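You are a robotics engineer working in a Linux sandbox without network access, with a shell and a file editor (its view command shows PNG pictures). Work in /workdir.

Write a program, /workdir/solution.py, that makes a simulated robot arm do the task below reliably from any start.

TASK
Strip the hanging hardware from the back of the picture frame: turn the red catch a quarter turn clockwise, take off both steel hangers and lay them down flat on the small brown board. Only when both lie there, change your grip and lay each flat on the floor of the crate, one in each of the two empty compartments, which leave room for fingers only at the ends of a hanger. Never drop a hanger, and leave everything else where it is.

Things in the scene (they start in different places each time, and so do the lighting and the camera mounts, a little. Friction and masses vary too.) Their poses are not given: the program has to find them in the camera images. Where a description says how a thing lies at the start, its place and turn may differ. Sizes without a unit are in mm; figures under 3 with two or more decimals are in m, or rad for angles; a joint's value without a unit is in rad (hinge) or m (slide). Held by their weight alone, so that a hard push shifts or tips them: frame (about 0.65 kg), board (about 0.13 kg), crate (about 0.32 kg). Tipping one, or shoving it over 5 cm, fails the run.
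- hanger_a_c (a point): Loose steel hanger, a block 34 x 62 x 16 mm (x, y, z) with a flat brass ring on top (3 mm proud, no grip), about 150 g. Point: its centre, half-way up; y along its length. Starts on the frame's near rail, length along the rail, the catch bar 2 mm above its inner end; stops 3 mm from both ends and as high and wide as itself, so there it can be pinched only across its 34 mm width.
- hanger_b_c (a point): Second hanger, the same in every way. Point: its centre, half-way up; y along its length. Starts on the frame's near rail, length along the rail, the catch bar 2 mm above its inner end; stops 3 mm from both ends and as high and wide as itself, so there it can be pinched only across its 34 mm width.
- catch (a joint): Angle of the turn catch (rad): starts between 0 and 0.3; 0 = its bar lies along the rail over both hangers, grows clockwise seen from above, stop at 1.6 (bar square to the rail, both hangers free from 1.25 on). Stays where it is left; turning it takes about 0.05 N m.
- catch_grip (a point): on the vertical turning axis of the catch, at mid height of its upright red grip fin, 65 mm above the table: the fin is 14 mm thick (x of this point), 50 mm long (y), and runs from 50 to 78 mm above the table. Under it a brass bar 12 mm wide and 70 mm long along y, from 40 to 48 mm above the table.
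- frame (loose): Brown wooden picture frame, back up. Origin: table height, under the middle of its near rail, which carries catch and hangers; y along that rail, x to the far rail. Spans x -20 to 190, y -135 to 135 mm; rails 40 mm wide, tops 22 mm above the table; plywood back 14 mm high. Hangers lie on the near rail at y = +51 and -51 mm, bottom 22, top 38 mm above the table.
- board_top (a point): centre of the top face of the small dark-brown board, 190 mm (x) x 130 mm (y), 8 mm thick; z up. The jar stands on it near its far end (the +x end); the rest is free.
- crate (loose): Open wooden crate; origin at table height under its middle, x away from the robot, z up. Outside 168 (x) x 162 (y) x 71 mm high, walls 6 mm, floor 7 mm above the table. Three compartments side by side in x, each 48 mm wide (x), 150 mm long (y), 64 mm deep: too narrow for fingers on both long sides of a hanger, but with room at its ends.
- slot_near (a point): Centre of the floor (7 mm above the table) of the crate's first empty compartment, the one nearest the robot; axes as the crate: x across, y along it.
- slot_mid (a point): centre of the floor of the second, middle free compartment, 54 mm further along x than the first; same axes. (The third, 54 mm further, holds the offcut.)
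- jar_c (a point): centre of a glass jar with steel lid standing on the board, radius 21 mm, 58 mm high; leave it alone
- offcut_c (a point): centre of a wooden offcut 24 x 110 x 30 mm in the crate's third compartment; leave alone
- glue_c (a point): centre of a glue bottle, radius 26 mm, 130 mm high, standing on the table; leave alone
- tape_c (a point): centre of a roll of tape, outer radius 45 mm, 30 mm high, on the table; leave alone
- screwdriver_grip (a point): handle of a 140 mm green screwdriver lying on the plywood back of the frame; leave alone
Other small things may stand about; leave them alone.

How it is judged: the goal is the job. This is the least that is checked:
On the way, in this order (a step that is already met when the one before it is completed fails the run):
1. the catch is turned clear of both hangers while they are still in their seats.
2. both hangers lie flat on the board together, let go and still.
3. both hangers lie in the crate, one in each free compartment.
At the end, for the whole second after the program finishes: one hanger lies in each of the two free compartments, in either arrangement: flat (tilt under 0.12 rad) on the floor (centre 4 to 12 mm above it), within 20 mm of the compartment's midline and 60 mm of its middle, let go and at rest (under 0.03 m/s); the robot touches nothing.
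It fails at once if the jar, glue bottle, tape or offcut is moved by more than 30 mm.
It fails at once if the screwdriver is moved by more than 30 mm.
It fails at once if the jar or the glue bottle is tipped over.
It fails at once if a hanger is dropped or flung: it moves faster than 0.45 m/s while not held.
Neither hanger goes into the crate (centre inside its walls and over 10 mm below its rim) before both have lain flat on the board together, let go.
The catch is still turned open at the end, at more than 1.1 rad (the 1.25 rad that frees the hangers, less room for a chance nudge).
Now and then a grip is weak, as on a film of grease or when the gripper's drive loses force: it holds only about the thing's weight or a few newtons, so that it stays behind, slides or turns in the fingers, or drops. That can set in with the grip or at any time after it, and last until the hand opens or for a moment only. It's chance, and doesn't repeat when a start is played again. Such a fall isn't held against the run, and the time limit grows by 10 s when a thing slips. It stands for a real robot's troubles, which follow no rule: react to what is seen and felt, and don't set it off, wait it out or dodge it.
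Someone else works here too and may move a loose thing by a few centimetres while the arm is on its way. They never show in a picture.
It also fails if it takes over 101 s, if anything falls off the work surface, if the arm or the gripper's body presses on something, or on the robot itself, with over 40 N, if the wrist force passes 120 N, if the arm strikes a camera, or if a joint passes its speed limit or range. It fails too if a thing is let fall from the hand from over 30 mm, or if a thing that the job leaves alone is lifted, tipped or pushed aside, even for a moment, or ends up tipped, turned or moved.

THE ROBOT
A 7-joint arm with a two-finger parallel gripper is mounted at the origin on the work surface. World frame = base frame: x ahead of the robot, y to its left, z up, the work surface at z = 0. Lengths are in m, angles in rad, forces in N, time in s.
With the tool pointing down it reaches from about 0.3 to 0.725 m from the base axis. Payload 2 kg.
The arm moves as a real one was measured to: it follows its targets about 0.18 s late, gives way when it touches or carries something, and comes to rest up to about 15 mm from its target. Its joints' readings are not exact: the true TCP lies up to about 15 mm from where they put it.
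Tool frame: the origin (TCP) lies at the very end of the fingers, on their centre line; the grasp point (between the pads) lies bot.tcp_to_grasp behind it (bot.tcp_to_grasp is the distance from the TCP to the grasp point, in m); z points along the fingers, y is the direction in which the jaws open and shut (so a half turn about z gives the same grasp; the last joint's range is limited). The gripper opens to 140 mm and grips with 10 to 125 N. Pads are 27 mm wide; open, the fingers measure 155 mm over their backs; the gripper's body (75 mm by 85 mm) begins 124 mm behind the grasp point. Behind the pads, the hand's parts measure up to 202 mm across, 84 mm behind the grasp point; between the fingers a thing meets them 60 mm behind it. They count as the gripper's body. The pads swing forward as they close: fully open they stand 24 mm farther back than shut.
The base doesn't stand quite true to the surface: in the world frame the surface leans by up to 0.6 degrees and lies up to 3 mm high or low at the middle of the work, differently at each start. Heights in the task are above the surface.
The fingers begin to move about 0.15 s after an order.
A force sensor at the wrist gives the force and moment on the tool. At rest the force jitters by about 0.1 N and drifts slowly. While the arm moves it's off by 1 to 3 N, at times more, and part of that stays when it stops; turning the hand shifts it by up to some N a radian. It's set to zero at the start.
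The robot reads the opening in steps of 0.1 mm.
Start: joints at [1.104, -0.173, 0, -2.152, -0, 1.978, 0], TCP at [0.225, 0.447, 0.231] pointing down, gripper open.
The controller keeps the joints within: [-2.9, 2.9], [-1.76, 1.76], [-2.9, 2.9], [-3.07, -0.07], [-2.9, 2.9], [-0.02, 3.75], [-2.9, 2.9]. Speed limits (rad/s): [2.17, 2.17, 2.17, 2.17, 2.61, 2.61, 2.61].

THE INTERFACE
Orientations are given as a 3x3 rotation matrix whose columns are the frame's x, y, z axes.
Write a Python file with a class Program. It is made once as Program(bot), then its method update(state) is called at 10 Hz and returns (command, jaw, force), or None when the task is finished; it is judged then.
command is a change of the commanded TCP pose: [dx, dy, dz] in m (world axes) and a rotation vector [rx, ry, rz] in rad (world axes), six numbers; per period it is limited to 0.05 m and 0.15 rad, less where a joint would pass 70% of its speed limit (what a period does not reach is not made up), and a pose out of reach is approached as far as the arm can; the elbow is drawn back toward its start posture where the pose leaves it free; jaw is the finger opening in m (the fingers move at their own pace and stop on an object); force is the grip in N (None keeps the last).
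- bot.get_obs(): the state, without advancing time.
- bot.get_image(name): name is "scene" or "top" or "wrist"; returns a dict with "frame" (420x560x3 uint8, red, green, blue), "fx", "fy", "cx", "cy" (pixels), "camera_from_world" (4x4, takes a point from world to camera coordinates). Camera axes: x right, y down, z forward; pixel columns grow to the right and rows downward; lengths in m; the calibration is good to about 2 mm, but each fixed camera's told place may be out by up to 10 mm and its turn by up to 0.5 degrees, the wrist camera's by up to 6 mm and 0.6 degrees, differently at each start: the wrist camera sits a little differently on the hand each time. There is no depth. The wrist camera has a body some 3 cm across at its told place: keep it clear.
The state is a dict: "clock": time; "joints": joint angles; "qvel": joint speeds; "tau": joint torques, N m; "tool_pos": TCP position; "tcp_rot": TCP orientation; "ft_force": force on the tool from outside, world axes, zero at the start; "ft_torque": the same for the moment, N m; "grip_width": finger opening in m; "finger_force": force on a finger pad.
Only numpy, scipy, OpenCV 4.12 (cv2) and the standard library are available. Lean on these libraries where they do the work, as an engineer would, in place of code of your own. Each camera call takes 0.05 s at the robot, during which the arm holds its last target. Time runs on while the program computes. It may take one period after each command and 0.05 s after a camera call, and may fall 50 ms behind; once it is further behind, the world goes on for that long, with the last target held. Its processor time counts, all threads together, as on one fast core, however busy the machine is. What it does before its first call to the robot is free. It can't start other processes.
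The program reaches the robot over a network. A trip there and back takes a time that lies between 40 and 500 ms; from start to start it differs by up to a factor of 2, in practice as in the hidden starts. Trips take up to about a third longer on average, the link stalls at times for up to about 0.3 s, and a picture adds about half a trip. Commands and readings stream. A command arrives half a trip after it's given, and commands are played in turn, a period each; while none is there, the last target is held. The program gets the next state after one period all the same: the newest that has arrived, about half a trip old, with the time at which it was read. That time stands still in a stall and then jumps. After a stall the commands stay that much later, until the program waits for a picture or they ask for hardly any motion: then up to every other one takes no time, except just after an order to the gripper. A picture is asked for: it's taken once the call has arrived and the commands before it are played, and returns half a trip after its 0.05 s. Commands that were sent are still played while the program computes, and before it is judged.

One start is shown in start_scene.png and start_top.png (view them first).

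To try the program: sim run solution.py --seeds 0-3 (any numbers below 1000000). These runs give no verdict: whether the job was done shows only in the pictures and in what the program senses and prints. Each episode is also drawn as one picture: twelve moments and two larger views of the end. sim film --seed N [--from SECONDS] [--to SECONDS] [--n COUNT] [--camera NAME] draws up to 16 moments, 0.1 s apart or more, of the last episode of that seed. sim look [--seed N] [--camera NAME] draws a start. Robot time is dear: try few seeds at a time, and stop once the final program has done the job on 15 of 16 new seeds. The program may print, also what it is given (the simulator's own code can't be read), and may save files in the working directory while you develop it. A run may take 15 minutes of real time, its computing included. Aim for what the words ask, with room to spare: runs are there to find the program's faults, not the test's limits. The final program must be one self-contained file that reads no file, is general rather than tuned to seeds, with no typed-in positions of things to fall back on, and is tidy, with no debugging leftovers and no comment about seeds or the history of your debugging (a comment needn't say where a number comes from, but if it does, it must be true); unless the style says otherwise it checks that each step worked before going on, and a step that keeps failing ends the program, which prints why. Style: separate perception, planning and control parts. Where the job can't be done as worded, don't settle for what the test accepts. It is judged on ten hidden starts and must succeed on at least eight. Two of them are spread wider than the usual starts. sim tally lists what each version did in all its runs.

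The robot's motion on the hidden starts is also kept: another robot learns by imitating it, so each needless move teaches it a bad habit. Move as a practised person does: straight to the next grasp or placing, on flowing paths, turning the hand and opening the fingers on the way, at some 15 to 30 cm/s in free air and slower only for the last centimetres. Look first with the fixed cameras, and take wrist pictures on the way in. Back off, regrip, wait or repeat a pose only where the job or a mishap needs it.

View /workdir/start_scene.png

View /workdir/start_top.png

```bash
cd /workdir; ls -la; sim --help; sim run --help; sim look --help; sim film --help; nproc; python3 -V
```

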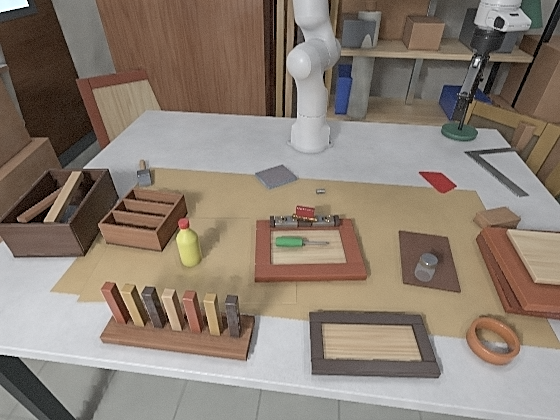

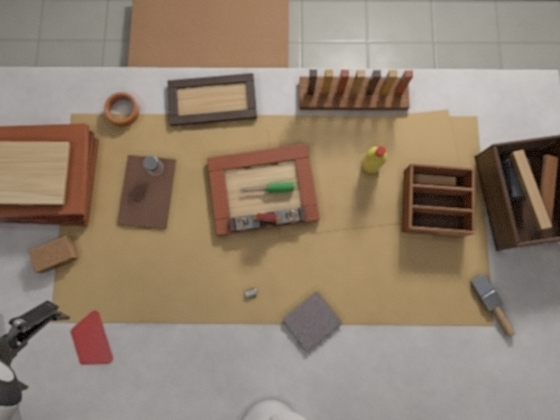

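```text
total 648
drwxr-xr-x  3 agent agent   4096 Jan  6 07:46 .
drwxr-xr-x 23 root  root    4096 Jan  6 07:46 ..
drwxr-xr-x  2 agent agent   4096 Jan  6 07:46 pics
-rw-r--r--  1 agent agent 373397 Jan  1  1970 start_scene.png
-rw-r--r--  1 agent agent 273772 Jan  1  1970 start_top.png
usage: sim [-h] {run,look,film,tally} ...

positional arguments:
  {run,look,film,tally}

options:
  -h, --help            show this help message and exit
usage: sim run [-h] [--seeds SEEDS] [--film] program

positional arguments:
  program

options:
  -h, --help     show this help message and exit
  --seeds SEEDS
  --film
usage: sim look [-h] [--seed SEED] [--camera CAMERA]

options:
  -h, --help       show this help message and exit
  --seed SEED
  --camera CAMERA
usage: sim film [-h] [--seed SEED] [--from START] [--to STOP] [--n N]
                [--camera CAMERA]

options:
  -h, --help       show this help message and exit
  --seed SEED
  --from START
  --to STOP
  --n N
  --camera CAMERA
4
Python 3.13.15
```

```bash
cd /workdir; for s in 0 1 2 3 4 5; do sim look --seed $s --camera top; done; sim look --seed 0 --camera wrist; sim look --seed 0; ls -la pics; sim tally; python3 -c "import cv2,scipy,numpy;print(cv2.__version__,scipy.__version__,numpy.__version__)"; pip list 2>/dev/null
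```

```text
picture: /workdir/pics/look_1.png
picture: /workdir/pics/look_2.png
picture: /workdir/pics/look_3.png
picture: /workdir/pics/look_4.png
picture: /workdir/pics/look_5.png
picture: /workdir/pics/look_6.png
picture: /workdir/pics/look_7.png
picture: /workdir/pics/look_8.png
total 2264
drwxr-xr-x 2 agent agent   4096 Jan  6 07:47 .
drwxr-xr-x 3 agent agent   4096 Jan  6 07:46 ..
-rw-r--r-- 1 agent agent 269222 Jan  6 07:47 look_1.png
-rw-r--r-- 1 agent agent 272729 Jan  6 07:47 look_2.png
-rw-r--r-- 1 agent agent 282250 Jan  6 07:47 look_3.png
-rw-r--r-- 1 agent agent 271999 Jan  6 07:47 look_4.png
-rw-r--r-- 1 agent agent 273683 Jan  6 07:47 look_5.png
-rw-r--r-- 1 agent agent 282260 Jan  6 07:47 look_6.png
-rw-r--r-- 1 agent agent 284072 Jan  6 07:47 look_7.png
-rw-r--r-- 1 agent agent 362793 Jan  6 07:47 look_8.png
no runs yet
4.12.0 1.16.1 2.3.5
```

```bash
cd /workdir; cat > mont.py <<'E'
import sys,cv2,numpy as np
out,cols,sc=sys.argv[1],int(sys.argv[2]),float(sys.argv[3])
ims=[cv2.resize(cv2.imread(f),None,fx=sc,fy=sc,interpolation=cv2.INTER_CUBIC) for f in sys.argv[4:]]
while len(ims)%cols: ims.append(ims[0]*0)
cv2.imwrite(out,np.vstack([np.hstack(ims[i:i+cols]) for i in range(0,len(ims),cols)]))
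E
python3 mont.py m.png 3 1 pics/look_[1-8].png
```

View /workdir/m.png

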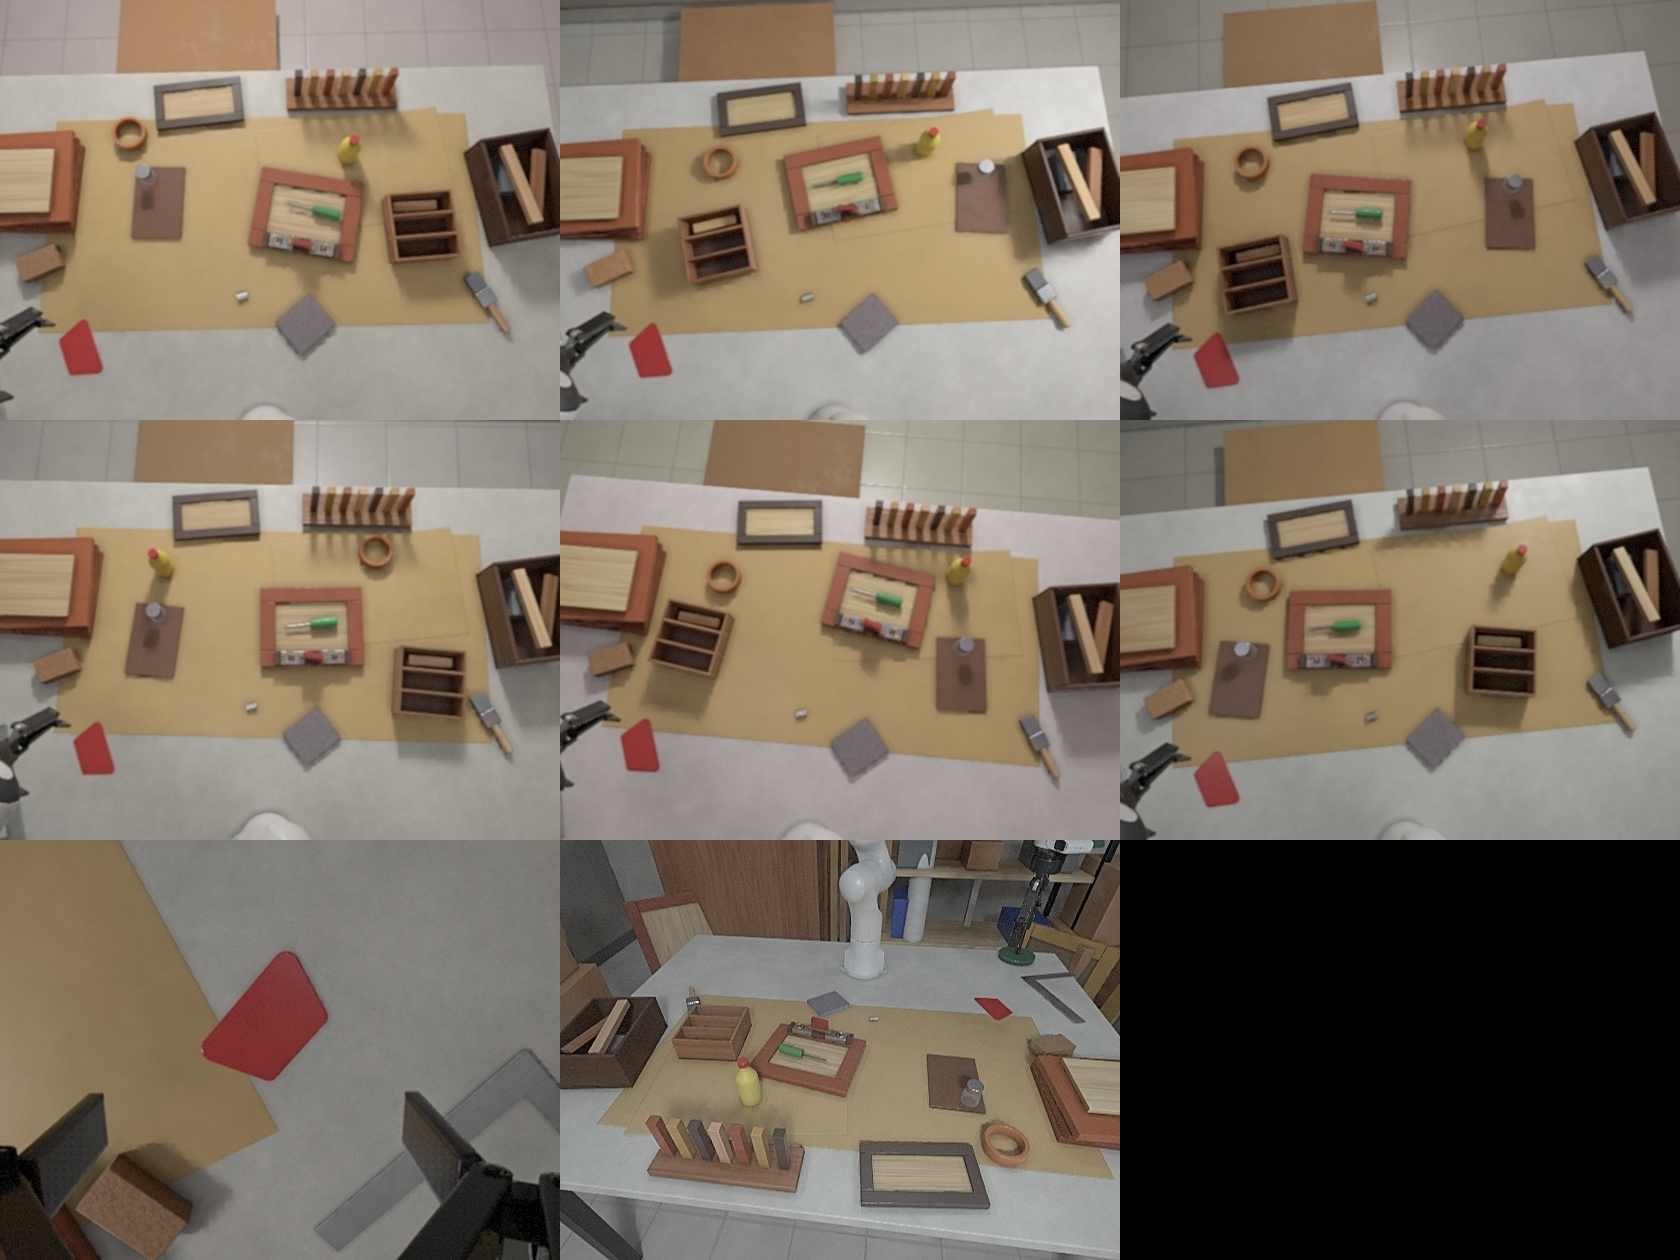

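```bash
cd /workdir; mkdir -p d; cat > cap.py <<'E'
import numpy as np,pickle,time,os
class Program:
    def __init__(s,bot): s.b=bot
    def update(s,st):
        d={n:s.b.get_image(n) for n in('top','scene','wrist')}
        d['st']=st
        k=len([f for f in os.listdir('/workdir/d') if f.startswith('start')])
        pickle.dump(d,open('/workdir/d/start%d.pk'%k,'wb'))
        np.set_printoptions(precision=4,suppress=True)
        print(k,s.b.tcp_to_grasp,[a for a in dir(s.b) if a[0]!='_'],s.b.get_obs()['clock'])
        if k==0: print(st)
        T=np.eye(4);T[:3,:3]=st['tcp_rot'];T[:3,3]=st['tool_pos']
        for n in('top','scene','wrist'):
            i=d[n];C=np.linalg.inv(i['camera_from_world'])
            if n=='wrist':C=np.linalg.inv(T)@C
            if k<2:print(n,[k for k in i],i['fx'],i['fy'],i['cx'],i['cy'],'\n',C)
        return None
E
time sim run cap.py --seeds 0-3; ls d
```

```text
seed 0: ran (1.94 s)
  peaks (forces smoothed over 0.04 s; joint_speed as a share of its limit): {'wrist_N': 0.06, 'joint_speed': 0.0}
  printed:
    1 0.0188 ['MotionError', 'get_image', 'get_obs', 'tcp_to_grasp'] 0.5917
    top ['frame', 'fx', 'fy', 'cx', 'cy', 'camera_from_world'] 459.7976225205828 459.7976225205828 278.86358678959846 201.65587170944235 
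     [[-0.0276 -0.9761  0.2157  0.3149]
     [-0.9996  0.0287  0.002  -0.0463]
     [-0.0081 -0.2156 -0.9765  1.1876]
     [ 0.      0.      0.      1.    ]]
    scene ['frame', 'fx', 'fy', 'cx', 'cy', 'camera_from_world'] 341.4508432666129 341.4508432666129 279.47481116789777 210.0420493007771 
     [[-0.1149  0.6507 -0.7506  1.2173]
     [ 0.9933  0.0866 -0.077   0.0406]
     [ 0.0149 -0.7544 -0.6563  0.6555]
     [ 0.      0.      0.      1.    ]]
    wrist ['frame', 'fx', 'fy', 'cx', 'cy', 'camera_from_world'] 448.59326041251984 448.59326041251984 274.2928542007838 204.84106800324224 
     [[ 0.0002  0.9696  0.2448 -0.0822]
     [-1.      0.0001  0.0007 -0.0123]
     [ 0.0006 -0.2448  0.9696 -0.2231]
     [ 0.      0.      0.      1.    ]]
seed 1: ran (2.04 s)
  peaks (forces smoothed over 0.04 s; joint_speed as a share of its limit): {'wrist_N': 0.04, 'joint_speed': 0.0}
  printed:
    2 0.0188 ['MotionError', 'get_image', 'get_obs', 'tcp_to_grasp'] 0.675
seed 2: ran (1.99 s)
  peaks (forces smoothed over 0.04 s; joint_speed as a share of its limit): {'wrist_N': 0.05, 'joint_speed': 0.0}
  printed:
    3 0.0188 ['MotionError', 'get_image', 'get_obs', 'tcp_to_grasp'] 0.6333
seed 3: ran (1.8 s)
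  peaks (forces smoothed over 0.04 s; joint_speed as a share of its limit): {'wrist_N': 0.04, 'joint_speed': 0.0}
  printed:
    0 0.0188 ['MotionError', 'get_image', 'get_obs', 'tcp_to_grasp'] 0.4583
    {'clock': 0.0, 'joints': array([ 1.104 , -0.1742, -0.0001, -2.1508,  0.    ,  1.9783,  0.    ]), 'qvel': array([ 0.    , -0.    ,  0.    ,  0.0001,  0.0003, -0.001 ,  0.0001]), 'tau': array([  0.2122, -25.3744,   0.0486,  23.5973,   0.6725,   2.5109,
             0.1985]), 'tool_pos': array([0.2252, 0.4469, 0.232 ]), 'tcp_rot': array([[ 0.4501,  0.893 ,  0.0007],
           [ 0.893 , -0.4501,  0.0015],
           [ 0.0016, -0.    , -1.    ]]), 'ft_force': array([0., 0., 0.]), 'ft_torque': array([-0.0022, -0.0031, -0.0047]), 'finger_force': 0.0, 'grip_width': 0.139956}
    top ['frame', 'fx', 'fy', 'cx', 'cy', 'camera_from_world'] 459.7976225205828 459.7976225205828 278.86358678959846 201.65587170944235 
     [[ 0.0232 -0.9797  0.1993  0.3077]
     [-0.9997 -0.0215  0.0108 -0.0326]
     [-0.0063 -0.1995 -0.9799  1.208 ]
     [ 0.      0.      0.      1.    ]]
    scene ['frame', 'fx', 'fy', 'cx', 'cy', 'camera_from_world'] 341.4508432666129 341.4508432666129 279.47481116789777 210.0420493007771 
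     [[-0.1106  0.6555 -0.7471  1.2294]
     [ 0.9938  0.0686 -0.087   0.0372]
     [-0.0057 -0.7521 -0.659   0.6405]
     [ 0.      0.      0.      1.    ]]
    wrist ['frame', 'fx', 'fy', 'cx', 'cy', 'camera_from_world'] 448.59326041251984 448.59326041251984 274.2928542007838 204.84106800324224 
     [[ 0.0002  0.9696  0.2448 -0.0822]
     [-1.      0.0001  0.0007 -0.0123]
     [ 0.0007 -0.2448  0.9696 -0.2231]
     [ 0.      0.      0.      1.    ]]
4 run
start0.pk
start1.pk
start2.pk
start3.pk

real	0m3.190s
user	0m0.026s
sys	0m0.000s
```

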